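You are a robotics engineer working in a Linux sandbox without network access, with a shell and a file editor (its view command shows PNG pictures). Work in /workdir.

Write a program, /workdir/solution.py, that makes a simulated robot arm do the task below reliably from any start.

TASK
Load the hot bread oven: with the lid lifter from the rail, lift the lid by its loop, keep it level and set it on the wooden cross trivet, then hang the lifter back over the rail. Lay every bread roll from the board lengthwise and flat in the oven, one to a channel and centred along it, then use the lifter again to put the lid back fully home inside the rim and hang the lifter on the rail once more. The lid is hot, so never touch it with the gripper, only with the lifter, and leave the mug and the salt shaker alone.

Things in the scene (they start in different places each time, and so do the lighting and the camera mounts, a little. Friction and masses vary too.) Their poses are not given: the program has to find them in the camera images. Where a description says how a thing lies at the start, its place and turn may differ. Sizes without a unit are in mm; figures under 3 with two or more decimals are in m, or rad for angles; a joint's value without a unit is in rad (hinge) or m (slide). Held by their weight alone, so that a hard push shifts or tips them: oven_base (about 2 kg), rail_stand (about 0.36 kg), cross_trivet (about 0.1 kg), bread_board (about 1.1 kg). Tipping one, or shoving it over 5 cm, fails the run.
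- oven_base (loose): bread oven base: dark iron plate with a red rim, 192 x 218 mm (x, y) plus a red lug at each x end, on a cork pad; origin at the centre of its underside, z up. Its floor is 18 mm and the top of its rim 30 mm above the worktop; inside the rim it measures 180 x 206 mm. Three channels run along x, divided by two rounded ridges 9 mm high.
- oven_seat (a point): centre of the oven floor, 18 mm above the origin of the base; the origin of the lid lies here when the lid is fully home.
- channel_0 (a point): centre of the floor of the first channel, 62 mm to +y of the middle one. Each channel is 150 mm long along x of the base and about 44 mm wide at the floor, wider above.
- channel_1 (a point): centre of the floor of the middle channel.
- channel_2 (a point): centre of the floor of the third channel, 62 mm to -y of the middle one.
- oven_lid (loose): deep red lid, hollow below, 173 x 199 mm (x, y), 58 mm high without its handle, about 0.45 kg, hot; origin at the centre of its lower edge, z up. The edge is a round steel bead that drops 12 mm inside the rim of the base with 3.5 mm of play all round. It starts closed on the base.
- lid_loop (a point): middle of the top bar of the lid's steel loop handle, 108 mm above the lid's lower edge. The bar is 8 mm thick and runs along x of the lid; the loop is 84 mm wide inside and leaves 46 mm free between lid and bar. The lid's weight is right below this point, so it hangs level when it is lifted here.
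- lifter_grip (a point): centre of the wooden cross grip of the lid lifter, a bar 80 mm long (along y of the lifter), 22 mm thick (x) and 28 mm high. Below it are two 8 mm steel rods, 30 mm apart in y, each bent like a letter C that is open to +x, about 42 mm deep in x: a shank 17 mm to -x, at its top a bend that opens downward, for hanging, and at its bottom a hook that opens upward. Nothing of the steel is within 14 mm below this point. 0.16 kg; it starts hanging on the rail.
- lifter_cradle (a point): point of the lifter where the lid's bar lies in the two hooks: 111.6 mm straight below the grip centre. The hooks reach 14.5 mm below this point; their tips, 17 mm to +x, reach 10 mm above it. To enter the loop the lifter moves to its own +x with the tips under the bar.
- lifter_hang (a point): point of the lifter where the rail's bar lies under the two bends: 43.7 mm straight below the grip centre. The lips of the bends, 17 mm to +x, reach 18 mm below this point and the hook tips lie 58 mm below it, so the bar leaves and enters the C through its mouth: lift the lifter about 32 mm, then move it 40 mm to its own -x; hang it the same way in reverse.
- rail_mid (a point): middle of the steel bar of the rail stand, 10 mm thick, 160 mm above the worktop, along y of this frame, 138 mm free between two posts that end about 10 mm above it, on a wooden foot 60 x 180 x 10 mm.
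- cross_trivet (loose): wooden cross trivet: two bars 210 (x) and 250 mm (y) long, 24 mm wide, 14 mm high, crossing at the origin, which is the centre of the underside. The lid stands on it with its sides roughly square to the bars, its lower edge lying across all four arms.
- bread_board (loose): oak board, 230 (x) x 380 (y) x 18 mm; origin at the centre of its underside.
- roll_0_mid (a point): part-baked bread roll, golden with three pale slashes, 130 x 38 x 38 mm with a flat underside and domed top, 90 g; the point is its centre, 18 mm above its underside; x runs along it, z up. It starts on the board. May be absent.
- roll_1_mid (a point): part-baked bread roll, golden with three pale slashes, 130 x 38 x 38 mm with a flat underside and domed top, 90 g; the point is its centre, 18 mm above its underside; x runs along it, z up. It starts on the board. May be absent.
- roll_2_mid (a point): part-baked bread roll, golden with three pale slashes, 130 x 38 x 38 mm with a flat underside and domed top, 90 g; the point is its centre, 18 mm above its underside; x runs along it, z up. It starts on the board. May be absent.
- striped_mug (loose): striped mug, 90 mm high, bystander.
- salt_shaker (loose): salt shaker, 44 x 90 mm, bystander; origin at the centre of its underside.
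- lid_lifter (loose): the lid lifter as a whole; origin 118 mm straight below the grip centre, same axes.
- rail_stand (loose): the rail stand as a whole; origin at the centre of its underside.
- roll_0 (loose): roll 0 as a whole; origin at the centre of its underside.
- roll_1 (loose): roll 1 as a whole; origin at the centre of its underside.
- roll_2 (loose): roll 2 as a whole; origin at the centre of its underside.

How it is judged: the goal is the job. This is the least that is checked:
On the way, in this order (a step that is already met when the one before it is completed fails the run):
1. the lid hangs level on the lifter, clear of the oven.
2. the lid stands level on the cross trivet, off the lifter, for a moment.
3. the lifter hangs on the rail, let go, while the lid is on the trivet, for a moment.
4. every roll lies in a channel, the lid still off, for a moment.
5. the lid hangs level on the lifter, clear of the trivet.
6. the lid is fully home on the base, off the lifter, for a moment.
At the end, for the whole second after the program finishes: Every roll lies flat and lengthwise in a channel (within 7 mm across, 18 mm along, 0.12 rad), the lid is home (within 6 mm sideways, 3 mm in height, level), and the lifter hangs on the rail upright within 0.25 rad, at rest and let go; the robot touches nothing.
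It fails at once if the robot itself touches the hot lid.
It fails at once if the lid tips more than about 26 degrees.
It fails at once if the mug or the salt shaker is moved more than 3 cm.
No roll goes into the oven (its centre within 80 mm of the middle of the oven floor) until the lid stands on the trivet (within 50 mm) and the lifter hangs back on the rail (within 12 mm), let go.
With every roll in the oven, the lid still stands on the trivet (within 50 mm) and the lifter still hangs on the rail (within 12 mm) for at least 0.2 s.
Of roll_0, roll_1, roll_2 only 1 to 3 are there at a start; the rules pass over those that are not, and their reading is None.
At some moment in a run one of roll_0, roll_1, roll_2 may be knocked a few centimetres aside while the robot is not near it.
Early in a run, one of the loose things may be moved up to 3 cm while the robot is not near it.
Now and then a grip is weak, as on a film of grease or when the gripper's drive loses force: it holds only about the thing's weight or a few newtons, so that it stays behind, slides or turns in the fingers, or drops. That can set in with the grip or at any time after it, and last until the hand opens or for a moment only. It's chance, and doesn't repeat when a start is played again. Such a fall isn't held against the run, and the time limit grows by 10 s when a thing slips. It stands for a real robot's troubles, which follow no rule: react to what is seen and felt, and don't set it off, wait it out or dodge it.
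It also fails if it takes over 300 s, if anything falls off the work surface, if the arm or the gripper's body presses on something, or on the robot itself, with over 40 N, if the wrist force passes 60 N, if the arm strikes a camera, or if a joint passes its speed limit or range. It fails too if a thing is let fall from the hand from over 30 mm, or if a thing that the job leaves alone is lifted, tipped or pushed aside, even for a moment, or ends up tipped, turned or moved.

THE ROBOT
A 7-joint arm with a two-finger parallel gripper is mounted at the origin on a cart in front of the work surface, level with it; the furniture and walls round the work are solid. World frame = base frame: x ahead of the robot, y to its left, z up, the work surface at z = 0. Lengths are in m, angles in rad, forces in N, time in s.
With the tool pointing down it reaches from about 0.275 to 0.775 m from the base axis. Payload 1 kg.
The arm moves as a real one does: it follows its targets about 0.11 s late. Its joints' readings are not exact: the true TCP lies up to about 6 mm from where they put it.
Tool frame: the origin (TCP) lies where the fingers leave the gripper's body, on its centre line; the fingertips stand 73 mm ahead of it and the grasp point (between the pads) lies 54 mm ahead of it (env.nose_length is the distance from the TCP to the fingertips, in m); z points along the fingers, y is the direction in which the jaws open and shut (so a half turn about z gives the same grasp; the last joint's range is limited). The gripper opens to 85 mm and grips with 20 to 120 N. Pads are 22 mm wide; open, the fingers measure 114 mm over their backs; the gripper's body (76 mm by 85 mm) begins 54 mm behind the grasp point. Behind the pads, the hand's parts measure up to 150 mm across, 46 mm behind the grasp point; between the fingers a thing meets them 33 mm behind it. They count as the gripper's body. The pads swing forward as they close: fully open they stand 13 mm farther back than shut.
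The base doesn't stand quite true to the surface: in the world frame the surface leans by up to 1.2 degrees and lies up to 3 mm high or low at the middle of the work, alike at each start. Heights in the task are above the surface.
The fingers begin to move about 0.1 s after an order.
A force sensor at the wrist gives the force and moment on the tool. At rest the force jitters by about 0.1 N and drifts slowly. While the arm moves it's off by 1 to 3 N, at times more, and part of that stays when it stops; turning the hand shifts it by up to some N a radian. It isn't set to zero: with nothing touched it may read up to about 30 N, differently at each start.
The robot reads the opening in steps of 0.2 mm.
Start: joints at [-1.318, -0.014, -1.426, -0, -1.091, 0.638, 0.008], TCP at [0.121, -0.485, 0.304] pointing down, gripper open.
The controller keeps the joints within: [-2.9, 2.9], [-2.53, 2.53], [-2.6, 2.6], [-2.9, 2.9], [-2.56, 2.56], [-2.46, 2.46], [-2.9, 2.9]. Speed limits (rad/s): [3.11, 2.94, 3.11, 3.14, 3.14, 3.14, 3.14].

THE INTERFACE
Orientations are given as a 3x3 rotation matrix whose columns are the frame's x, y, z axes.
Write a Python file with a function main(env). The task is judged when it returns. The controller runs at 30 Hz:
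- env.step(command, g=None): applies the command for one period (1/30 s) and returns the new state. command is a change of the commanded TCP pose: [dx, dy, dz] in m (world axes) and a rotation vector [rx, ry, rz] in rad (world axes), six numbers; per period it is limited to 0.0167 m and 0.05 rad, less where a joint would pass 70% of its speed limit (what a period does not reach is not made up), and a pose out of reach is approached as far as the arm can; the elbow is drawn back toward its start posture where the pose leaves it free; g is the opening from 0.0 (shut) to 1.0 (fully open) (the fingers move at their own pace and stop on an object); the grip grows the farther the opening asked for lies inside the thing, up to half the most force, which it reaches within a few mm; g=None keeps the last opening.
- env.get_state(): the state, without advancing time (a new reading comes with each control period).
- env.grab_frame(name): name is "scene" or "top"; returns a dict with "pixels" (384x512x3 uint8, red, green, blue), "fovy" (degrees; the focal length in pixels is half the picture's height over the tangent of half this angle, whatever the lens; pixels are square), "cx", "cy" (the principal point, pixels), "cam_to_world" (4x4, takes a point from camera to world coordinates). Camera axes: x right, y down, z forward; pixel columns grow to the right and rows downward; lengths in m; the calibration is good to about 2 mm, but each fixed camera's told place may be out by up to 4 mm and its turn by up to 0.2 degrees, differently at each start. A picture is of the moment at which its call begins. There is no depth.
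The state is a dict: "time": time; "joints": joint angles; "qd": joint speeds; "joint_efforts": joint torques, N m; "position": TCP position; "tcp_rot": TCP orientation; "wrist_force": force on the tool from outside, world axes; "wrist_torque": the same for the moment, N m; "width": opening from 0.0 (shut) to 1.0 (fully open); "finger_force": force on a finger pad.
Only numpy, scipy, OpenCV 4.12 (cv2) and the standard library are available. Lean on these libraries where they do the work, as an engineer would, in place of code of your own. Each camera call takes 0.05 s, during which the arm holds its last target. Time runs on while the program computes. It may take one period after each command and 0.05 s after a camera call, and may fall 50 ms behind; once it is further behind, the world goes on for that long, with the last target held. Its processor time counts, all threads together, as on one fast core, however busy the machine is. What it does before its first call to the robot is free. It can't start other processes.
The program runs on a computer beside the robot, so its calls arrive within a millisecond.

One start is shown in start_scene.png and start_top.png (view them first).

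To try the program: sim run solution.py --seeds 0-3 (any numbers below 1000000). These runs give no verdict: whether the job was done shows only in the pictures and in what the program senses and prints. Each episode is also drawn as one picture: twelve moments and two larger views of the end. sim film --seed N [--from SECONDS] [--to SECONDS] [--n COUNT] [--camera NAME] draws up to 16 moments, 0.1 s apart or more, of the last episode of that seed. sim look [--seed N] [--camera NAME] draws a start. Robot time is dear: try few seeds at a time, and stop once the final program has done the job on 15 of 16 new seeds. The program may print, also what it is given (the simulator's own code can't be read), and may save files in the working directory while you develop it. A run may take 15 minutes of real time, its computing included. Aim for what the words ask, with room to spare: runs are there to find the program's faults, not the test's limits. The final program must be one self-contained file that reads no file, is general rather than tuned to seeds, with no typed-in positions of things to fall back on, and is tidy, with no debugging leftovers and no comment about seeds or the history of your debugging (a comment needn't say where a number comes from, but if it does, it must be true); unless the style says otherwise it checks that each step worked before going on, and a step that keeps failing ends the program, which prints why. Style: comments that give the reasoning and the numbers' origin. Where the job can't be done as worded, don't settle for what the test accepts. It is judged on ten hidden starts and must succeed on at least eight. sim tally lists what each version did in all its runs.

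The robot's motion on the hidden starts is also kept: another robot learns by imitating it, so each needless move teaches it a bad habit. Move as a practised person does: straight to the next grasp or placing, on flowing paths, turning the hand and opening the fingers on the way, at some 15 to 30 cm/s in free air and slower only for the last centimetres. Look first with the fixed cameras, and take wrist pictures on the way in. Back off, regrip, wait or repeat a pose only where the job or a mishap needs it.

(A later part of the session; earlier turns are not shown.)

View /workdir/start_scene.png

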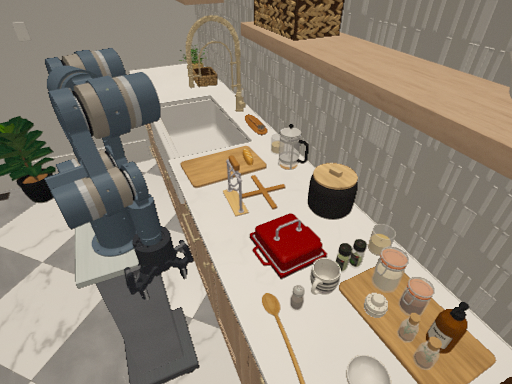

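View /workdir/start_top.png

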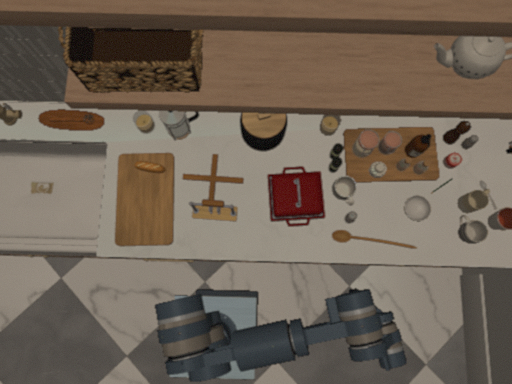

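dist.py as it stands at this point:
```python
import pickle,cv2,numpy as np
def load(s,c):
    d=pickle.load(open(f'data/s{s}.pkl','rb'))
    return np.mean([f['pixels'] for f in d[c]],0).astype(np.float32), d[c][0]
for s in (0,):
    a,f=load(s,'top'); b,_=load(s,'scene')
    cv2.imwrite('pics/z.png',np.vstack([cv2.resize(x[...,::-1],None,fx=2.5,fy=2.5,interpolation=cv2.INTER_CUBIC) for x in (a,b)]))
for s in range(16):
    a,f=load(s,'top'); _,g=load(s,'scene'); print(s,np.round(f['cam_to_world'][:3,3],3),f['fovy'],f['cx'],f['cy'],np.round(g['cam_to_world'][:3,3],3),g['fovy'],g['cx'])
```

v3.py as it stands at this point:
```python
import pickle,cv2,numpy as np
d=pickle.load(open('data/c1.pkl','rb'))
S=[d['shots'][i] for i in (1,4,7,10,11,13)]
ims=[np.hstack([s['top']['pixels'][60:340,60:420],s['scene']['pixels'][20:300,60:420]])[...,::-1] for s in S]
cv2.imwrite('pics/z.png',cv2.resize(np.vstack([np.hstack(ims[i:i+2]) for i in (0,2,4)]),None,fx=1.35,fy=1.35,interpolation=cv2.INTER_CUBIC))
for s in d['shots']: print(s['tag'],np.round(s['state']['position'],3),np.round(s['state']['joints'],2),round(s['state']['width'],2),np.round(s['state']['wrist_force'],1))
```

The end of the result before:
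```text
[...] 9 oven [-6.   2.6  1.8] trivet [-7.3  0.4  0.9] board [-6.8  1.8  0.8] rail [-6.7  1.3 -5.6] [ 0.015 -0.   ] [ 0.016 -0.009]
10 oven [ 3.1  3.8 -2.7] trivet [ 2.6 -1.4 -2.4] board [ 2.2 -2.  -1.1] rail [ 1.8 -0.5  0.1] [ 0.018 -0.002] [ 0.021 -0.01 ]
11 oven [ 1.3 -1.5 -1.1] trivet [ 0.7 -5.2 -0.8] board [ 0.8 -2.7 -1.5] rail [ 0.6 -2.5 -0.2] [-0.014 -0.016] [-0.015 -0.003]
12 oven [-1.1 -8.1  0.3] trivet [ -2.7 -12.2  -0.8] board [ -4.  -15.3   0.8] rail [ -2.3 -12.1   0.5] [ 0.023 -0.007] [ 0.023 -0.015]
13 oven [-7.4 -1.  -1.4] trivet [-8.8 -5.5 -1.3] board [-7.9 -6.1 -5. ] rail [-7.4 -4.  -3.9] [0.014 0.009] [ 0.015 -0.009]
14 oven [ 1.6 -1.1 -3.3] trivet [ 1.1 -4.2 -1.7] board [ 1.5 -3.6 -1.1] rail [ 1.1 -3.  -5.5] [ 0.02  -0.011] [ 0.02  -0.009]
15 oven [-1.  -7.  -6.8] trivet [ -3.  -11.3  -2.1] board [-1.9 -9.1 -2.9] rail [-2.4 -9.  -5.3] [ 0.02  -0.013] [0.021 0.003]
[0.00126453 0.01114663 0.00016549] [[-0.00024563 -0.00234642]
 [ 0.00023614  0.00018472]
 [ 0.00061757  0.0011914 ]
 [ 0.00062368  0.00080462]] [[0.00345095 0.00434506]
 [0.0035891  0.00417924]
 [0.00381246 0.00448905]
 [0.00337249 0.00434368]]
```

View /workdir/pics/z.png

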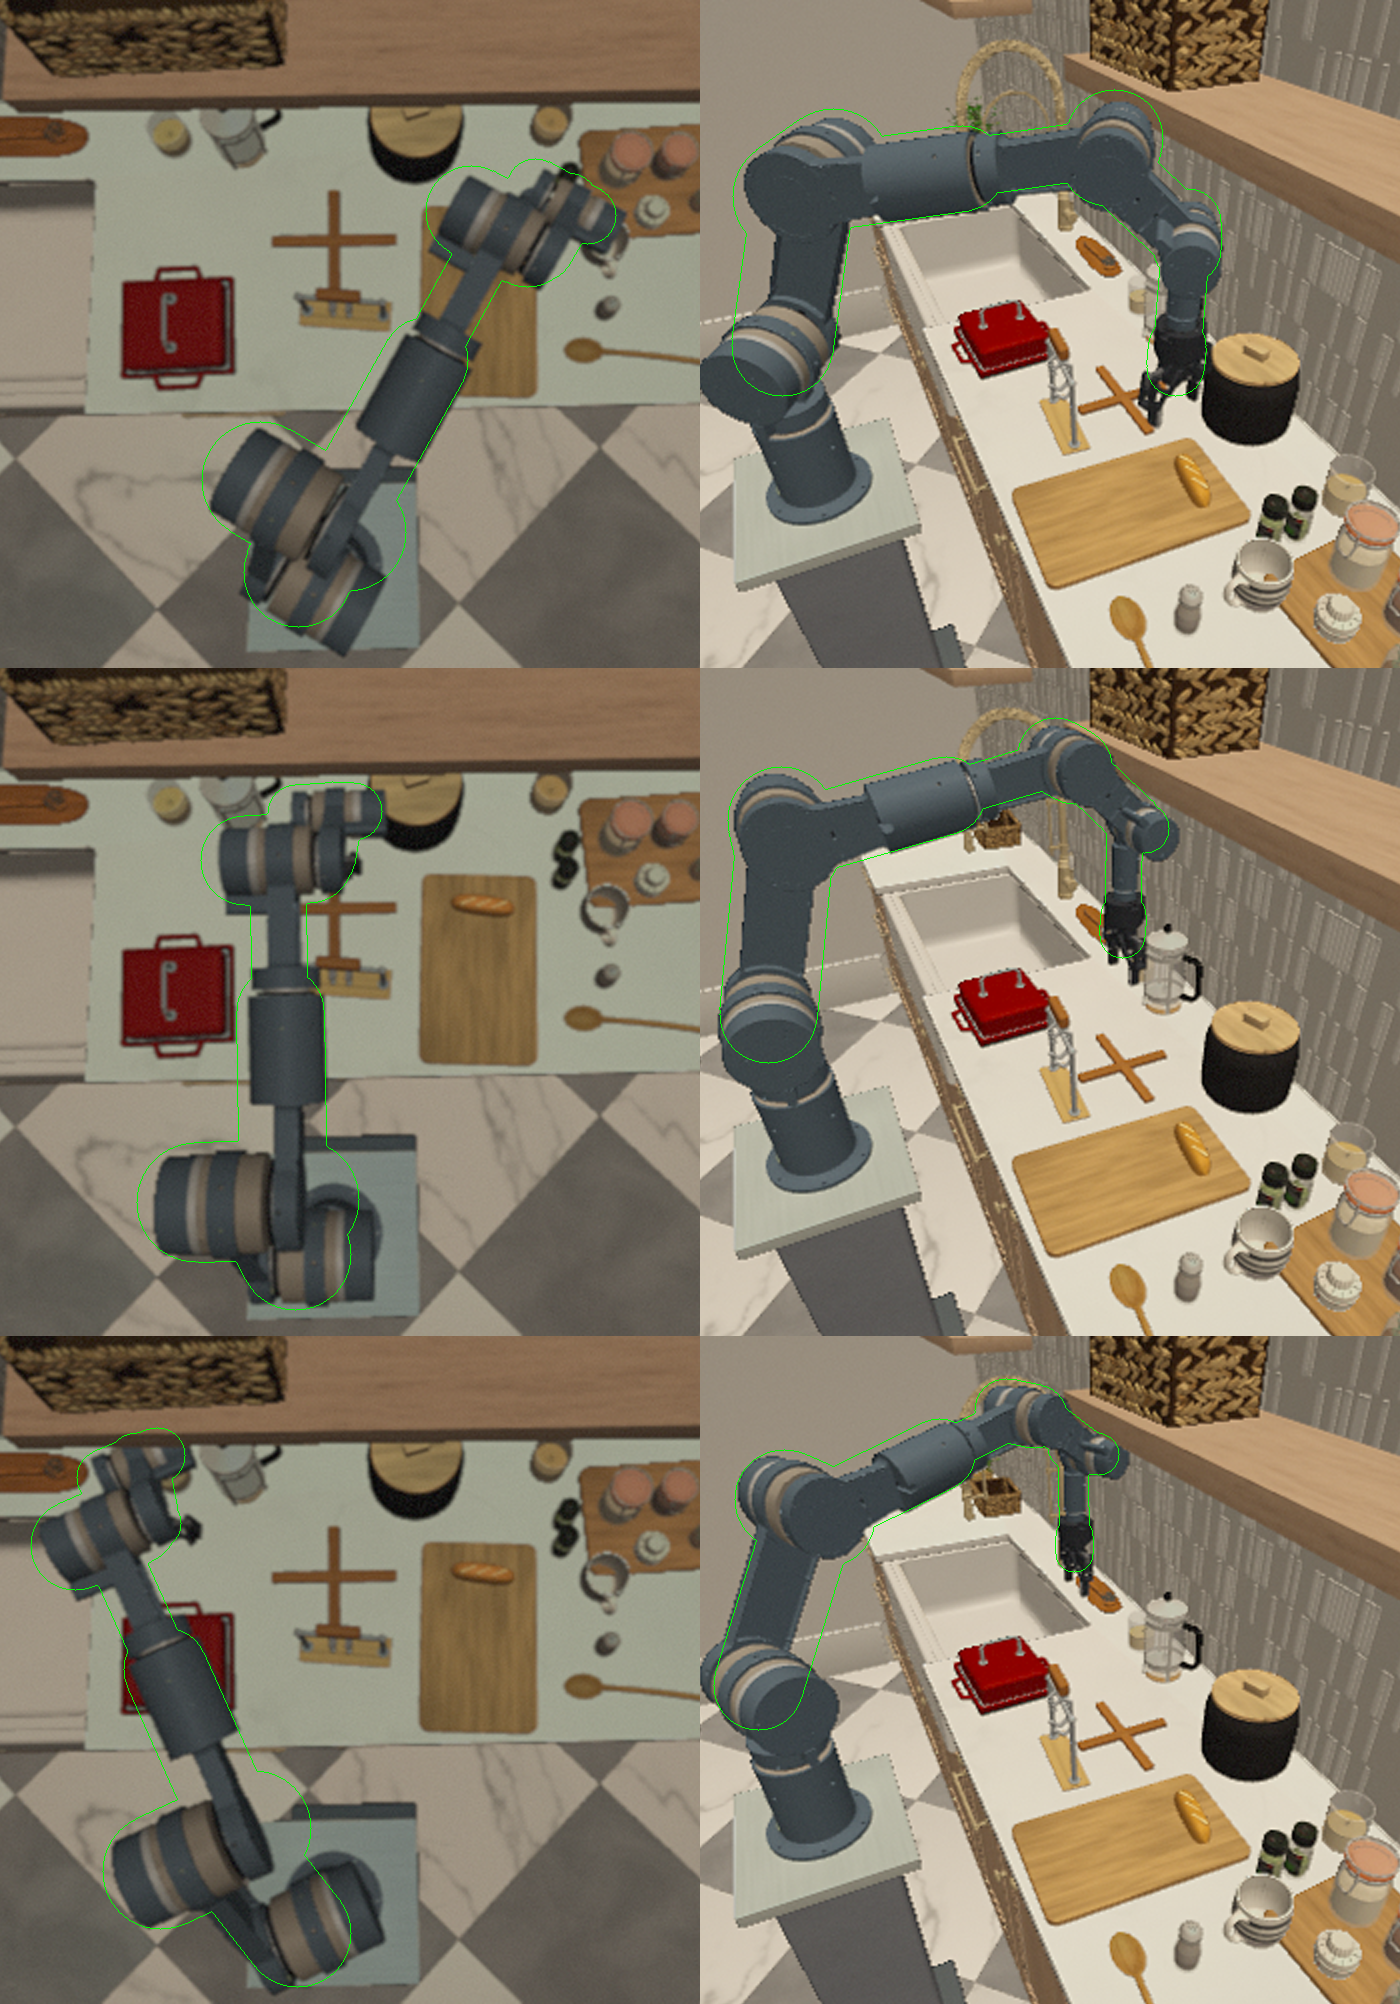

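```bash
cd /workdir; export OMP_NUM_THREADS=1; cat > a_geom.py <<'E'
import time
from collections import deque

import cv2
import numpy as np
from numpy.linalg import inv, norm
from scipy import fft, ndimage
from scipy.optimize import least_squares
from scipy.spatial.transform import Rotation

cv2.setNumThreads(1)    # threads are charged together, so more of them gain nothing

# ---------------------------------------------------------------------------- geometry

MM = 1e-3
UP = np.array([0.0, 0.0, 1.0])


def pose(xyz=(0, 0, 0), yaw=0.0, rotvec=None):
    T = np.eye(4)
    T[:3, :3] = cv2.Rodrigues(np.array((0, 0, yaw) if rotvec is None else rotvec, float))[0]
    T[:3, 3] = xyz
    return T


def apply(T, points):
    return np.asarray(points) @ T[:3, :3].T + T[:3, 3]


def wrap(angle, period=2 * np.pi):
    return (angle + period / 2) % period - period / 2


def yaw_of(T):
    return np.arctan2(T[1, 0], T[0, 0])


def tilt_of(T):
    return np.arccos(min(T[2, 2], 1.0))


# The program works in a frame that lies in the worktop. The worktop's lean is alike at each
# start, so it was measured once, in two ways, because the joint readings have an error of
# their own: by triangulation with both cameras, and by touching it with the fingertips.
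WORKTOP_SEEN = pose((0, 0, 0.0002), rotvec=(0.011, -0.002, 0))
WORKTOP_FELT = pose((0, 0, -0.0003), rotvec=(0.0075, -0.0128, 0))

# Dimensions from the task's description.
SEAT_Z, RIM_Z, TRIVET_Z, BOARD_Z, RAIL_Z = 0.018, 0.030, 0.014, 0.018, 0.160
LID_HEIGHT, LOOP_Z = 0.058, 0.108
CHANNEL_PITCH = 0.062
# The lifter's frame here has its origin at the grip centre; these are depths below it.
HANG, CRADLE, HOOK_BOTTOM = 0.0437, 0.1116, 0.1261

# ---------------------------------------------------------------------------- shapes

# Rough colours as shares of the worktop's; each picture refines them.
MATERIALS = {"red": (.8, .14, .14), "rim": (.8, .14, .14), "iron": (.2, .2, .2), "steel": (.8, .8, .8),
             "teak": (.72, .45, .25), "grip": (.62, .4, .22), "beech": (.95, .75, .5),
             "oak": (.85, .65, .4), "crust": (1.05, .72, .3), "hand": (.15, .15, .15), "arm": (.3, .38, .45)}


class Shape:
    """Flat convex faces and round rods, entered in mm, for drawing a thing."""

    def __init__(self):
        self.parts = []

    def face(self, material, corners):
        self.parts.append((material, np.array(corners) * MM, 0.0))
        return self

    def rod(self, material, radius, *points):
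        self.parts += [(material, np.array(ends) * MM, radius * MM) for ends in zip(points, points[1:])]
        return self

    def loft(self, material, *rings, cap=True):
        """The skin over anticlockwise rings, listed from the bottom up."""
        for a, b in zip(rings, rings[1:]):
            for i in range(len(a)):
                self.face(material, [a[i - 1], a[i], b[i], b[i - 1]])
        return self.face(material, rings[-1]) if cap else self

    def solid(self, material, *rings):
        return self.face(material, rings[0][::-1]).loft(material, *rings)

    def done(self):
        materials, corners, radii = zip(*self.parts)
        ends = np.cumsum([len(c) for c in corners])
        self.spans = [slice(e - len(c), e) for e, c in zip(ends, corners)]
        self.points = np.vstack(corners)
        self.material = [list(MATERIALS).index(m) for m in materials]
        self.radius = np.array(radii)
        self.centre = np.array([c.mean(0) for c in corners])
        first, second, last = (np.array([c[i] for c in corners]) for i in (0, 1, -1))
        axis = np.where(self.radius[:, None] > 0, second - first, np.cross(second - first, last - first))
        self.axis = axis / norm(axis, axis=1, keepdims=True)    # a rod's direction, a face's normal
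        return self


def rect(sx, sy, z, cut=0.0, y=0.0):
    a, b = sx / 2, sy / 2
    half = np.array([(a, cut - b), (a, b - cut), (a - cut, b), (cut - a, b)] if cut else [(a, -b), (a, b)])
    return np.array([(u, v + y, z) for u, v in (*half, *-half)])


def disc(radius, z, x=0.0, y=0.0):
    a = np.arange(12) * np.pi / 6
    return np.c_[x + radius * np.cos(a), y + radius * np.sin(a), np.full(12, z)]


# Sizes follow the description; what it leaves out (lugs, bevels, flanges) was fitted to
# pictures. Outlines are about 2 mm undersize, which makes up for the drawing's border pixels,
# and start 6 mm up, because in the pictures the worktop hides the lowest 6 mm of everything.

def base_shape(lugx=116.5,lugy0=43,lugy1=36,lugz=22,lugr=5,z0=15,sx=190,sy=216,sunk=8,top=30):
    s = Shape().loft("iron", rect(sx, sy, sunk), rect(sx, sy, z0), cap=False).face("iron", rect(180, 206, 18))
    s.loft("rim", rect(sx, sy, z0), rect(sx, sy, top), rect(180, 206, top), rect(180, 206, 18), cap=False)
    for k in (-1, 1):
        s.rod("rim", lugr, (98 * k, -lugy0, lugz), (lugx * k, -lugy1, lugz), (lugx * k, lugy1, lugz), (98 * k, lugy0, lugz))
    return s.done()


def lid_shape(wx=164,wy=190,c=8,zs=40,inset=22,bead=4,hx=46,hx2=38,hz=100,fl=10.5,top=58,bar=108,flz=60):
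    ring = rect(173-2*bead, 199-2*bead, bead)
    s = Shape().rod("steel", bead, *ring, ring[0])
    s.loft("red", *[rect(wx - i, wy - i, z, c) for i, z in ((0, 8), (0, 12), (0, zs), (inset*.3, zs+(top-zs)*.7), (inset, top))])
    s.rod("steel", 4, (-hx, 0, 60), (-hx, 0, hz), (-hx2, 0, bar), (hx2, 0, bar), (hx, 0, hz), (hx, 0, 60))
    return s.face("steel", disc(fl, flz, x=-hx)).face("steel", disc(fl, flz, x=hx)).done()


def rail_shape():
    s = Shape().loft("beech", rect(58, 178, 6), rect(58, 178, 10))
    for y in (-75, 75):
        s.face("steel", disc(11, 12, y=y)).rod("steel", 6, *[(0, y, z) for z in (17, 70, 120, 165)])
    return s.rod("steel", 5, (0, -75, 160), (0, 75, 160)).done()


def lifter_shape():
    s = Shape().solid("grip", rect(20, 78, -12, 4), rect(20, 78, 12, 4))
    for y in (-15, 15):
        s.rod("steel", 4, (0, y, -18), (0, y, -33), (17, y, -46), (17, y, -58))
        s.rod("steel", 4, (0, y, -33), (-17, y, -46), (-17, y, -108), (0, y, -122), (17, y, -107))
    return s.done()


def trivet_shape():
    s = Shape()
    for size in ((208, 22), (22, 248)):
        s.loft("teak", rect(*size, 6), rect(*size, 14))
    return s.done()


def board_shape():
    return Shape().loft("oak", rect(228, 378, 6, 12), rect(228, 378, 18, 12)).done()


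def roll_shape(e=2.6,a0=58,b0=14,a1=67,b1=19.5,z1=15,a2=58,b2=15,z2=30,a3=36,b3=6):
    a = (np.arange(12) + 0.5) * np.pi / 6
    x, y = (np.sign(v) * np.abs(v) ** (2/e) for v in (np.cos(a), np.sin(a)))
    slices = ((a0, b0, 0), (a1, b1, z1), (a2, b2, z2), (a3, b3, 38))
    return Shape().solid("crust", *[np.c_[sx * x, sy * y, np.full(12, z)] for sx, sy, z in slices]).done()


def pad_root(width):
    """How far ahead of the TCP the fingers' links end: they are 57.5 mm long and swing forward as they close."""
    return np.sqrt(0.0575 ** 2 - (width / 2 - 0.0055) ** 2) - 0.029


def hand_shape(width,r=37,z0=-98,z1=-58,z2=-30,bx=40,by=70,z3=-15,tube=26,lw=37,lt=10,cr=8,cx=4,tip=44,tt=7,pw=21,oy=18,dl=31):
    """The gripper in the tool frame, opened to `width`."""
    y, z = width / 2 / MM, pad_root(width) / MM
    swing = np.arcsin(37 / 57.5) - np.arcsin((y - 5.5) / 57.5)
    s = Shape().solid("hand", disc(r, z0), disc(r, z1)).solid("hand", rect(bx+24, by, z1,8), rect(bx, by, z2,4), rect(bx, by-20, z3,4))
    s.rod("arm", tube, (0, 0, z0-25), (0, 0, z0-60))
    for k in (-1, 1):
        s.solid("hand", rect(lw, lt, -29, y=13 * k), rect(lw, lt, z + 4, y=(y + 9) * k))
        s.solid("hand", rect(pw+4, 24, z - 4, y=(y + 16) * k), rect(pw, 13, z + 12, y=(y + 7) * k), rect(pw, tt, z + tip, y=(y + tt/2+.5) * k))
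        elbow = (30.6 + dl * np.cos(swing - 0.12)) * k, -35 + dl * np.sin(swing - 0.12)
        for x in (-cx, cx):
            s.rod("hand", cr, (x, 30 * k, -35), (x, *elbow), (x, (y + 7.7+oy) * k, z - 6.5))
    return s.done()


SHAPES = {"base": base_shape(), "lid": lid_shape(), "rail": rail_shape(), "lifter": lifter_shape(),
          "trivet": trivet_shape(), "board": board_shape(), **dict.fromkeys(("roll0", "roll1", "roll2"), roll_shape())}


def arm_capsules(joints, tool):
    """(end, end, radius) of the links that can hide things. Link lengths were fitted to logged
    joint angles, the radii to pictures."""
    out = np.array([np.cos(joints[0]), np.sin(joints[0]), 0])
    left = np.cross(UP, out)
    upper, fore = joints[1], joints[1] - joints[2]
    elbow = 0.289 * UP + 0.292 * (np.sin(upper) * out + np.cos(upper) * UP)
    along = np.sin(fore) * out + np.cos(fore) * UP
    wrist = elbow + 0.431 * along
    axle = Rotation.from_rotvec(joints[3] * along).apply(left)
    flange, knuckle = apply(tool, [(0, 0, -0.14), (0, 0, -0.24)])
    return [(elbow, elbow + 0.12 * left, 0.08), (elbow + 0.02 * left, elbow + 0.26 * along + 0.02 * left, 0.06),
            (elbow + 0.02 * left, wrist + 0.02 * axle, 0.04), (wrist - 0.03 * axle, wrist + 0.06 * axle, 0.066),
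            (wrist - 0.05 * axle, knuckle - 0.05 * axle, 0.046), (knuckle, knuckle - 0.09 * axle, 0.048),
            (knuckle, flange, 0.032)]

E
cat > b_eyes.py <<'E'

# ---------------------------------------------------------------------------- cameras

# A pixel covers about 4 mm, more than the lid's play, so poses are found by drawing the known
# shapes and moving them until the drawing matches the picture. That uses every edge pixel and
# is good to a fraction of one.
SUB = 4                     # drawings are supersampled this many times
MISMATCH = 0.25             # a colour difference (worktop = 1) beyond this counts less and less

# A plan of the worktop, for finding things when there is no good guess.
CELL = 0.008
GRID = np.dstack(np.meshgrid(0.12 + np.arange(96) * CELL, np.arange(-90, 90) * CELL, indexing="ij"))
IN_REACH = (norm(GRID, axis=2) < 0.80) & (GRID[..., 0] > 0.275)
YAWS = np.arange(-18, 18) * np.pi / 36


def footprint(*rects, border=0.02):
    """Matched filters, one per yaw, that score a filled outline with an empty border."""
    x, y = np.meshgrid(*[fft.fftfreq(n) * n * CELL for n in GRID.shape[:2]], indexing="ij")
    filters = []
    for yaw in YAWS:
        u, v = np.abs(x * np.cos(yaw) + y * np.sin(yaw)), np.abs(y * np.cos(yaw) - x * np.sin(yaw))
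        d = np.min([np.maximum(u - sx / 2, v - sy / 2) for sx, sy in rects], 0)
        inside = np.clip(0.5 - d / CELL, 0, 1)
        ring = np.clip(1 - np.abs((2 * d - CELL) / border - 1), 0, 1)
        filters.append(inside / inside.sum() - ring / ring.sum())
    return fft.rfft2(np.array(filters, np.float32))


FOOTPRINTS = {"base": footprint((0.186, 0.212), (0.24, 0.07)), "board": footprint((0.23, 0.38)),
              "trivet": footprint((0.21, 0.024), (0.024, 0.25)), "rail": footprint((0.06, 0.18)),
              "roll": footprint((0.12, 0.034))}


def best_match(plan, kind, where):
    """Score (1 is perfect) and pose of the best place for a footprint in a plan of 0..1 values."""
    scores = fft.irfft2(FOOTPRINTS[kind] * fft.rfft2(plan.astype(np.float32))) * where
    k, i, j = np.unravel_index(scores.argmax(), scores.shape)
    return scores[k, i, j], pose((*GRID[i, j], 0), YAWS[k])


def redness(rgb):
    r, g, b = np.moveaxis(rgb, -1, 0)
    return np.clip(6 * (r - 1.5 * g) / (r + 0.1), 0, 1) * (g < 1.25 * b + 0.03)


def brownness(rgb):
    _, g, b = np.moveaxis(rgb, -1, 0)
    return np.clip(8 * ((g - b) / (g + 0.1) - 0.06), 0, 1)


class Camera:
    def __init__(self, frame, softness):
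        self.told = self.pose = inv(WORKTOP_SEEN) @ np.asarray(frame["cam_to_world"])
        self.focal = frame["pixels"].shape[0] / 2 / np.tan(np.radians(frame["fovy"]) / 2)
        self.centre = np.array([frame["cx"], frame["cy"]])
        self.softness = softness    # the blur of its pictures, in pixels
        # The worktop is the palest and largest thing in reach: it sets the white balance.
        flat = self.plan(frame["pixels"], 0)[IN_REACH].astype(np.float32)
        self.white = np.median(flat[flat.min(1) > np.median(flat.min(1))], 0)
        # A material's colour is linear in the face's normal: upward colour + 3 gradients.
        self.colours = np.array([[c, (0, 0, 0), (0, 0, 0), np.multiply(c, 0.45)]
                                 for c in MATERIALS.values()], np.float32).reshape(-1, 3)
        self.backdrop = np.ones(frame["pixels"].shape, np.float32)

    def project(self, points):
        p = (points - self.pose[:3, 3]) @ self.pose[:3, :3]
        return p[..., :2] / p[..., 2:] * self.focal + self.centre, p[..., 2]

    def at_height(self, uv, z):
        rays = np.c_[(uv - self.centre) / self.focal, np.ones(len(uv))] @ self.pose[:3, :3].T
        return self.pose[:3, 3] + rays * ((z - self.pose[2, 3]) / rays[:, 2])[:, None]

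    def plan(self, image, z):
        uv, _ = self.project(np.dstack([GRID, np.full(GRID.shape[:2], z)]))
        return cv2.remap(image, uv.astype(np.float32), None, cv2.INTER_LINEAR)


class View:
    """One picture, with the tool's pose at that moment and the pixels that the arm hides."""

    def __init__(self, cam, frame, tool, state):
        self.cam, self.tool = cam, tool
        self.image = frame["pixels"] / cam.white
        self.hand = hand_shape(np.clip(state["width"], 0, 1) * 0.085)
        hidden = np.zeros(self.image.shape[:2], np.uint8)
        for a, b, radius in arm_capsules(state["joints"], tool):
            uv, depth = cam.project(np.array([a, b]))
            cv2.line(hidden, *uv.round().astype(int).tolist(), 1, int(2 * radius * cam.focal / depth.min()))
        self.clear = hidden == 0


class Patch:
    """The part of a view round the things being fitted (`own`), and drawings of it.
    Things are (shape, pose) pairs."""

    def __init__(self, view, own, others, margin):
        self.cam, self.colours = view.cam, view.cam.colours
        uv = np.vstack([self.cam.project(apply(T, shape.points))[0] for shape, T in own])
        limit = np.array(view.image.shape[1::-1])
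        self.corner = np.clip(uv.min(0).astype(int) - margin - 2, 0, limit - 8)
        end = np.clip(uv.max(0).astype(int) + margin + 4, self.corner + 8, limit)
        self.size = (end - self.corner).tolist()
        self.box = np.s_[self.corner[1]:end[1], self.corner[0]:end[0]]
        self.image, self.backdrop, self.clear = view.image[self.box], self.cam.backdrop[self.box], view.clear[self.box]
        self.others = self.parts(others)
        self.covered = self.layer(self.parts(own))[..., 3] > 0
        self.used = self.clear & (cv2.distanceTransform((~self.covered).astype(np.uint8), cv2.DIST_L2, 3) <= margin)

    def parts(self, things):
        """(height, corners in the drawing, rod width, material, normal) of each part that can show."""
        parts = []
        for shape, T in things:
            uv, depth = self.cam.project(apply(T, shape.points))
            uv -= self.corner
            if (uv.max(0) < -3).any() or (uv.min(0) > np.add(self.size, 3)).any():
                continue
            fixed = np.rint(((uv + 0.5) * SUB - 0.5) * 16).astype(np.int32)    # OpenCV's 4 fraction bits
            centre, axis = apply(T, shape.centre), shape.axis @ T[:3, :3].T
            eye = self.cam.pose[:3, 3] - centre
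            eye /= norm(eye, axis=1, keepdims=True)
            facing, is_rod = (axis * eye).sum(1), shape.radius > 0
            normal = np.where(is_rod[:, None], 0.8 * (eye - facing[:, None] * axis), axis)
            width = (2 * shape.radius * self.cam.focal * SUB / depth.mean()).astype(int).tolist()
            parts += [(centre[i, 2], fixed[shape.spans[i]], width[i], shape.material[i], normal[i])
                      for i in np.flatnonzero(is_rod | (facing > 0))]
        return parts

    def paint(self, parts, values, channels):
        """Both cameras look down, so along any ray the higher part is the nearer: paint from low to high."""
        canvas = np.zeros((self.size[1] * SUB, self.size[0] * SUB, channels), np.uint8 if channels > 1 else np.uint16)
        for (_, corners, width, _, _), value in sorted(zip(parts, values), key=lambda pair: pair[0][0]):
            if width:
                cv2.line(canvas, *corners.tolist(), value, width, cv2.LINE_8, 4)
            else:
                cv2.fillConvexPoly(canvas, corners, value, cv2.LINE_8, 4)
        return canvas

    def shrink(self, canvas):
        small = cv2.resize(canvas, self.size, interpolation=cv2.INTER_AREA).astype(np.float32)
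        return cv2.GaussianBlur(small, (0, 0), self.cam.softness)

    @staticmethod
    def shading(parts):
        """The matrix that takes the materials' colour terms to the parts' colours."""
        terms = np.zeros((len(parts), len(MATERIALS), 4), np.float32)
        if parts:
            terms[np.arange(len(parts)), [p[3] for p in parts]] = np.c_[np.ones(len(parts)), [p[4] for p in parts] - UP]
        return terms.reshape(len(parts), 4 * len(MATERIALS))

    def layer(self, parts):
        """Colour and coverage of the parts alone (160 levels to 1, since some things outshine the worktop)."""
        values = np.c_[self.shading(parts) @ self.colours, np.ones(len(parts))] * 160
        return self.shrink(self.paint(parts, values.clip(0, 255).tolist(), 4)) / 160

    def draw(self, own):
        layer = self.layer(self.others + self.parts(own))
        return layer[..., :3] + (1 - layer[..., 3:]) * self.backdrop

    def error(self, own, blur):
        return cv2.GaussianBlur((self.image - self.draw(own)) * self.clear[..., None], (0, 0), blur)[self.used]

    def match_colours(self, own):
        """Robust least squares for the colour terms, held loosely to the camera's."""
        parts = self.others + self.parts(own)
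        terms = self.shading(parts)
        present = np.flatnonzero(terms.any(0))
        table = np.pad(np.c_[terms[:, present], np.ones(len(parts), np.float32)], ((1, 0), (0, 0)))
        mix = self.shrink(table.take(self.paint(parts, range(1, len(parts) + 1), 1)[..., 0], 0))[self.used]
        A, b = mix[:, :-1], self.image[self.used] - (1 - mix[:, -1:]) * self.backdrop[self.used]
        self.colours = self.cam.colours.copy()
        for _ in range(3):
            weighted = A.T * trust(b - A @ self.colours[present])
            self.colours[present] = np.linalg.solve(weighted @ A + np.eye(len(present)),
                                                    weighted @ b + self.cam.colours[present])

    def shift_costs(self, own, shifts):
        """Change in squared error from drawing `own` at each pixel shift, all at once by correlation."""
        layer = self.layer(self.parts(own))
        colour, cover = layer[..., :3], layer[..., 3]
        unexplained = self.image - self.draw([])
        picture = np.dstack([(self.image ** 2 - unexplained ** 2).sum(2), -2 * self.image, np.ones_like(cover)])
        template = np.dstack([cover, colour, (colour ** 2).sum(2) / np.maximum(cover, 1e-3)])
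        size = [fft.next_fast_len(n) for n in cover.shape]
        picture, template = (fft.rfft2(a, size, axes=(0, 1)) for a in (picture * self.clear[..., None], template))
        costs = fft.irfft2((picture * template.conj()).sum(2), size)
        return ndimage.map_coordinates(costs, shifts.T[::-1], order=1, mode="grid-wrap")


def trust(error):
    return 1 / (1 + (error ** 2).sum(-1) / MISMATCH ** 2) ** 2


def misfit(error):
    squared = (error ** 2).sum(-1)
    return (squared / (squared + MISMATCH ** 2)).sum()


# Ways in which a thing may be out: standard deviations of x, y, z and of turns about them.
ON_WORKTOP = (0.02, 0.02, 0, 0, 0, 0.2)
ON_RAIL = (0, 0.02, 0, 0, 0.05, 0)


class Eyes:
    """Keeps the pose of every thing up to date from the two fixed cameras."""

    def __init__(self, env, arm):
        self.env, self.arm = env, arm
        self.cams, self.views = {}, {}
        self.at = {}        # name -> pose of a thing that stands free
        self.held = {}      # name -> pose in the tool frame of a thing that moves with the hand

    def look(self, names=("scene", "top")):
        self.views = {}
        for name in names:
            self.arm.step()     # a fresh reading to go with the picture, and the arm keeps moving
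            frame = self.env.grab_frame(name)
            if name not in self.cams:
                self.cams[name] = Camera(frame, {"scene": 0.35, "top": 0.75}[name])
            self.views[name] = View(self.cams[name], frame, self.arm.tool(), self.arm.state)

    def things(self, view):
        return {"hand": (view.hand, view.tool), **{n: (SHAPES[n], T) for n, T in self.at.items()},
                **{n: (SHAPES[n], view.tool @ T) for n, T in self.held.items()}}

    def split(self, view, names):
        things = self.things(view)
        return [things.pop(n) for n in names], list(things.values())

    def move(self, names, change, view):
        """Apply a change of pose, as seen in `view`, to the named things."""
        for name in names:
            if name in self.held:
                self.held[name] = inv(view.tool) @ change @ view.tool @ self.held[name]
            else:
                self.at[name] = change @ self.at[name]

    def fit(self, names, spread, pivot=None, views=None, blurs=(1.2, 0.5), learn=False):
        """Fit the named things as one rigid body, by Gauss-Newton from coarse to fine. The freedoms
        `spread` are in the first thing's frame, moved to `pivot`. Returns the change of pose in
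        the first view and the share of the mismatch round the things that drawing them removes."""
        views = views or list(self.views.values())
        free = np.flatnonzero(spread)
        steps = np.array([2 * MM] * 3 + [0.03] * 3)[free]     # about half a pixel
        prior = np.diag(np.array(spread)[free] ** -2.0)
        pivot = np.eye(4) if pivot is None else pivot
        scenes = [self.split(view, names) for view in views]

        def change(own, x):
            full = np.zeros(6)
            full[free] = x
            frame = own[0][1] @ pivot
            return frame @ pose(full[:3], rotvec=full[3:]) @ inv(frame)

        def moved(own, x):
            self.arm.keep_moving()
            return [(shape, change(own, x) @ T) for shape, T in own]

        x = np.zeros(len(free))
        for blur in blurs:
            terms = []
            for view, (own, others) in zip(views, scenes):
                patch = Patch(view, moved(own, x), others, int(3 + 1.5 * blur))
                if (patch.used & patch.covered).sum() > 30:
                    patch.match_colours(moved(own, x))
                    slopes = [(patch.error(moved(own, x - d), blur) - patch.error(moved(own, x + d), blur)).ravel()
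                              / (2 * d.sum()) for d in np.diag(steps)]
                    terms.append((patch, own, np.transpose(slopes)))
            for _ in range(5):
                H, g = prior.copy(), -prior @ x
                for patch, own, J in terms:
                    error = patch.error(moved(own, x), blur)
                    weighted = J.T * np.repeat(trust(error), 3) / MISMATCH ** 2
                    H += weighted @ J
                    g += weighted @ error.ravel()
                dx = np.linalg.solve(H, g)
                x += dx
                if np.abs(dx / steps).max() < 0.08:
                    break
        with_it = without = 1.0
        for patch, own, _ in terms:
            if learn:
                patch.cam.colours = patch.colours
            patch.used &= patch.covered
            with_it += misfit(patch.error(moved(own, x), blur))
            without += misfit(patch.error([], blur))
        return change(scenes[0][0], x), 1 - with_it / without

    def refine(self, names, spread, **options):
        change, score = self.fit(names, spread, **options)
        self.move(names, change, (options.get("views") or list(self.views.values()))[0])
        return score

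    def search(self, names, offsets):
        """Jump to the best of some offsets (in worktop axes): a fit only pulls in from a pixel or two."""
        costs = np.zeros(len(offsets))
        for view in self.views.values():
            self.arm.keep_moving()
            own, others = self.split(view, names)
            centre = apply(own[0][1], own[0][0].points.mean(0))
            shifts = view.cam.project(centre + offsets)[0] - view.cam.project(centre)[0]
            costs += Patch(view, own, others, int(np.abs(shifts).max())).shift_costs(own, shifts)
        self.move(names, pose(offsets[costs.argmin()]), view)

    def follow(self, *names):
        """Find things standing on the worktop again; they may have been pushed up to 3 cm."""
        steps = np.arange(-9, 10) * 0.004
        self.search(names, np.array([(x, y, 0) for x in steps for y in steps]))
        return self.refine(names, ON_WORKTOP)

    def follow_lifter_on_rail(self):
        self.search(["lifter"], np.outer(np.arange(-12, 13) * 0.004, self.at["rail"][:3, 1]))
        return self.refine(["lifter"], ON_RAIL, pivot=pose((0, 0, -HANG)))

    def spot(self):
        """Rough poses of the large things from the top picture, by colour and outline."""
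        top = self.views["top"]
        brown, where = brownness(top.cam.plan(top.image, 0.012)), IN_REACH.copy()
        for name, keep_off in (("base", 0.12), ("board", 0.17), ("trivet", 0.10), ("rail", 0)):
            plan = redness(top.cam.plan(top.image, 0.04)) if name == "base" else brown
            score, self.at[name] = best_match(plan, name, where)
            if score < 0.35:
                raise Failure(f"the {name} is not to be seen")
            where &= norm(GRID - self.at[name][:2, 3], axis=2) > keep_off
        self.at["lid"] = self.at["base"] @ pose((0, 0, SEAT_Z))
        self.at["lifter"] = self.at["rail"] @ pose((0, 0, RAIL_Z + HANG), np.pi)

    def survey(self):
        """Exact poses from the first pictures. Each camera's told pose is a few mm out, so the things
        are fitted in each alone and the cameras are then corrected until they agree."""
        top, scene = self.views["top"], self.views["scene"]
        self.refine(["rail"], ON_WORKTOP, views=[top], blurs=(1.5,))
        self.at["lifter"] = self.at["rail"] @ pose((0, 0, RAIL_Z + HANG), np.pi)
        self.follow_lifter_on_rail()
        groups = {("board",): BOARD_Z, ("trivet",): TRIVET_Z, ("base", "lid"): 0.05, ("rail", "lifter"): 0.06}
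        heights, pixels = np.array(list(groups.values())), {}
        for view in (top, scene):
            pixels[view] = []
            for names, z in groups.items():
                self.refine(names, ON_WORKTOP, views=[view], blurs=(1.5, 0.5), learn=True)
                pixels[view].append(view.cam.project(apply(self.at[names[0]], (0, 0, z)))[0])

        def disagreement(d):
            for view, c in zip(pixels, d.reshape(2, 6)):
                view.cam.pose = view.cam.told @ pose(c[:3] * 0.002, rotvec=c[3:] * 0.0017)   # half the stated limits
            a, b = (view.cam.at_height(np.array(uv), heights) for view, uv in pixels.items())
            return np.r_[(a - b)[:, :2].ravel() / MM, d]

        self.agreement=disagreement(least_squares(disagreement, np.zeros(12), method="lm").x)
        for names, point in zip(groups, top.cam.at_height(np.array(pixels[top]), heights)):
            self.move(names, pose((*(point[:2] - self.at[names[0]][:2, 3]), 0)), top)
        self.find_rolls(3, self.on_board())
        # What is left of the first pictures is the backdrop, against which all is drawn from now on.
        for view in (top, scene):
            view.cam.backdrop = np.where(view.clear[..., None], view.image, 1)
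            for thing in self.things(view).values():
                self.arm.keep_moving()
                patch = Patch(view, [thing], [], 2)
                patch.backdrop[patch.used] = 1

    def on_board(self):
        local = apply(inv(self.at["board"]), np.dstack([GRID, np.zeros(GRID.shape[:2])]))
        return (np.abs(local[..., 0]) < 0.105) & (np.abs(local[..., 1]) < 0.18)

    def unexplained(self, view, z):
        """A plan, at height z, of what is brown in the view and not accounted for by the known things."""
        area = Shape().face("oak", rect(500, 1200, 0)).done(), pose((0.53, 0, 0))
        patch = Patch(view, [area], list(self.things(view).values()), 8)
        self.arm.keep_moving()
        odd = np.zeros(view.clear.shape, np.float32)
        difference = norm(patch.image - patch.draw([]), axis=2)
        odd[patch.box] = np.clip(difference / 0.1 - 0.6, 0, 1) * brownness(patch.image) * patch.clear
        self.odd=odd
        return view.cam.plan(odd, z)

    def find_rolls(self, most, where):
        """Add up to `most` rolls that the top picture shows and that are not known yet."""
        plan, where = self.unexplained(self.views["top"], 0.045), where.copy()
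        for name in [n for n in SHAPES if "roll" in n and n not in self.at][:most]:
            score, T = best_match(plan, "roll", where)
            self.scores.append(score)
            if score < 0.3:
                break
            self.at[name] = pose((0, 0, BOARD_Z)) @ T
            self.scores.append(self.refine([name], ON_WORKTOP, learn=True))
            where &= norm(GRID - T[:2, 3], axis=2) > 0.03
            local = apply(inv(T), np.dstack([GRID, np.zeros(GRID.shape[:2])]))
            plan[(np.abs(local[..., 0]) < 0.07) & (np.abs(local[..., 1]) < 0.022)] = 0
    scores=[]

class Failure(Exception):
    """Ends the program; the message says why."""
E
cat > off.py <<'E'
import pickle,sys
exec(open('a_geom.py').read()+open('b_eyes.py').read())
class FakeArm:
    offset=np.zeros(3)
    def step(self):pass
    def keep_moving(self):pass
    def tool(self):
        T=np.eye(4);T[:3,:3]=self.state['tcp_rot'];T[:3,3]=self.state['position']; return pose(self.offset)@inv(WORKTOP_FELT)@T
class FakeEnv:
    def grab_frame(self,n): return self.shot[n]
def setshot(e,shot): e.env.shot=shot; e.arm.state=shot['state']; e.look()
def first(s):
    d=pickle.load(open(f'data/s{s}.pkl','rb')); return dict(state=d['state'],top=d['top'][0],scene=d['scene'][0])
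def start(shot):
    e=Eyes(FakeEnv(),FakeArm()); e.scores=[]; setshot(e,shot); e.spot(); e.survey(); return e
def show(e,names,k=5,margin=6):
    out=[]
    for v in e.views.values():
        own,oth=e.split(v,names); p=Patch(v,own,oth,margin); p.match_colours(own); r=p.draw(own)
        out.append(cv2.resize(np.hstack([p.image,r*(.4+.6*p.clear[...,None]),np.abs(r-p.image)*2*p.used[...,None]]),None,fx=k,fy=k,interpolation=cv2.INTER_NEAREST)[...,::-1]*200)
    return out
def tile(ims,name='pics/z.png',cols=1):
    W=max(i.shape[1] for i in ims)+6
    C=[np.vstack([np.pad(i,((0,4),(0,W-i.shape[1]),(0,0))) for i in ims[c::cols]]) for c in range(cols)]
    H=max(len(c) for c in C)
    cv2.imwrite(name,np.clip(np.hstack([np.pad(c,((0,H-len(c)),(0,0),(0,0))) for c in C]),0,255).astype(np.uint8))
np.set_printoptions(precision=3,suppress=True,linewidth=200)
E
cat > t4.py <<'E'
from off import *
odd=[]
for s in range(16):
    t=time.process_time(); e=start(first(s)); t=time.process_time()-t
    t2=time.process_time(); sc=[e.follow(*n) for n in (('base','lid'),('rail','lifter'),('trivet',))]; t2=time.process_time()-t2
    print(s,round(t,2),round(t2,2),e.agreement[:8].round(1),np.array(e.scores).round(2),np.round(sc,2),round(e.follow_lifter_on_rail(),2))
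    odd.append(e.odd[130:270,80:370])
cv2.imwrite('pics/z.png',np.vstack([np.hstack(odd[i:i+4]) for i in range(0,16,4)])*255)
E
python3 t4.py
```

View /workdir/pics/z.png

```text
0 0.74 0.24 [ 0.1  0.4  0.5  0.8 -0.2 -1.1 -0.2  0.1] [0.73 0.72 0.7  0.63 0.69 0.69] [0.91 0.89 0.94] 0.83
1 0.62 0.23 [-0.7  0.6  0.4  0.5 -0.3 -1.3  0.4  0.8] [ 0.86  0.71  0.34 -0.34  0.19] [0.91 0.88 0.92] 0.74
2 0.68 0.25 [ 0.  -0.3  0.2  1.  -0.3 -1.1  0.4  0.5] [ 0.81  0.65  0.77  0.67  0.37 -1.03] [0.88 0.86 0.92] 0.76
3 0.58 0.26 [ 0.7  0.7 -0.3  0.4 -0.2 -1.7 -0.2  0.2] [ 0.7   0.69  0.36 -0.18  0.19] [0.89 0.87 0.9 ] 0.77
4 0.66 0.27 [-1.1  0.4  0.2  1.2  0.4 -1.4  0.5  0.2] [0.86 0.67 0.82 0.63 0.77 0.73] [0.9  0.88 0.93] 0.75
5 0.61 0.28 [ 0.9  0.3 -0.6  0.5 -1.  -0.8  0.6 -0.2] [ 0.85  0.61  0.37 -0.32  0.16] [0.88 0.86 0.93] 0.74
6 0.68 0.23 [-0.1 -0.4  0.3  0.2 -0.3 -0.9  0.1  1. ] [0.79 0.65 0.79 0.65 0.76 0.73] [0.9  0.89 0.94] 0.79
7 0.6 0.29 [-0.7 -0.   0.1  0.9  0.2 -1.4  0.2  0.3] [ 0.89  0.67  0.34 -0.89  0.19] [0.91 0.9  0.93] 0.82
8 0.65 0.23 [-0.1 -0.7  0.4  1.1 -0.6 -1.   0.2  0.7] [ 0.88  0.68  0.38 -0.16  0.16] [0.9  0.87 0.92] 0.73
9 0.72 0.26 [ 0.1 -0.1 -0.2  0.8 -0.6 -1.3  0.9  0.3] [0.88 0.68 0.86 0.66 0.85 0.65] [0.89 0.87 0.93] 0.67
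10 0.81 0.24 [-0.2  0.2 -0.   0.7 -0.1 -0.9  0.4  0. ] [0.74 0.7  0.74 0.7  0.21] [0.94 0.92 0.96] 0.77
11 0.64 0.25 [-0.4 -0.4  0.   0.9  0.  -0.6  0.3  0.2] [ 0.77  0.73  0.35 -0.29  0.18] [0.91 0.87 0.9 ] 0.77
12 0.7 0.25 [ 0.3  0.6 -0.8  0.1 -0.4 -1.7  0.8  0.9] [ 0.83  0.65  0.83  0.67  0.37 -0.15] [0.88 0.87 0.92] 0.77
13 0.8 0.42 [ 0.   0.9 -0.1  0.9  0.  -0.7  0.3 -1.3] [0.74 0.58 0.28] [0.92 0.88 0.94] 0.77
14 0.61 0.32 [-0.2 -0.  -0.2  0.6 -0.3 -1.3  0.6  0.6] [0.83 0.61 0.73 0.6  0.24] [0.92 0.91 0.93] 0.82
15 0.61 0.23 [-0.2  0.2  0.7  1.8 -0.6 -1.2  0.2 -0.4] [0.85 0.61 0.15] [0.91 0.88 0.93] 0.71
[ WARN:0@16.387] global loadsave.cpp:1063 imwrite_ Unsupported depth image for selected encoder is fallbacked to CV_8U.
```

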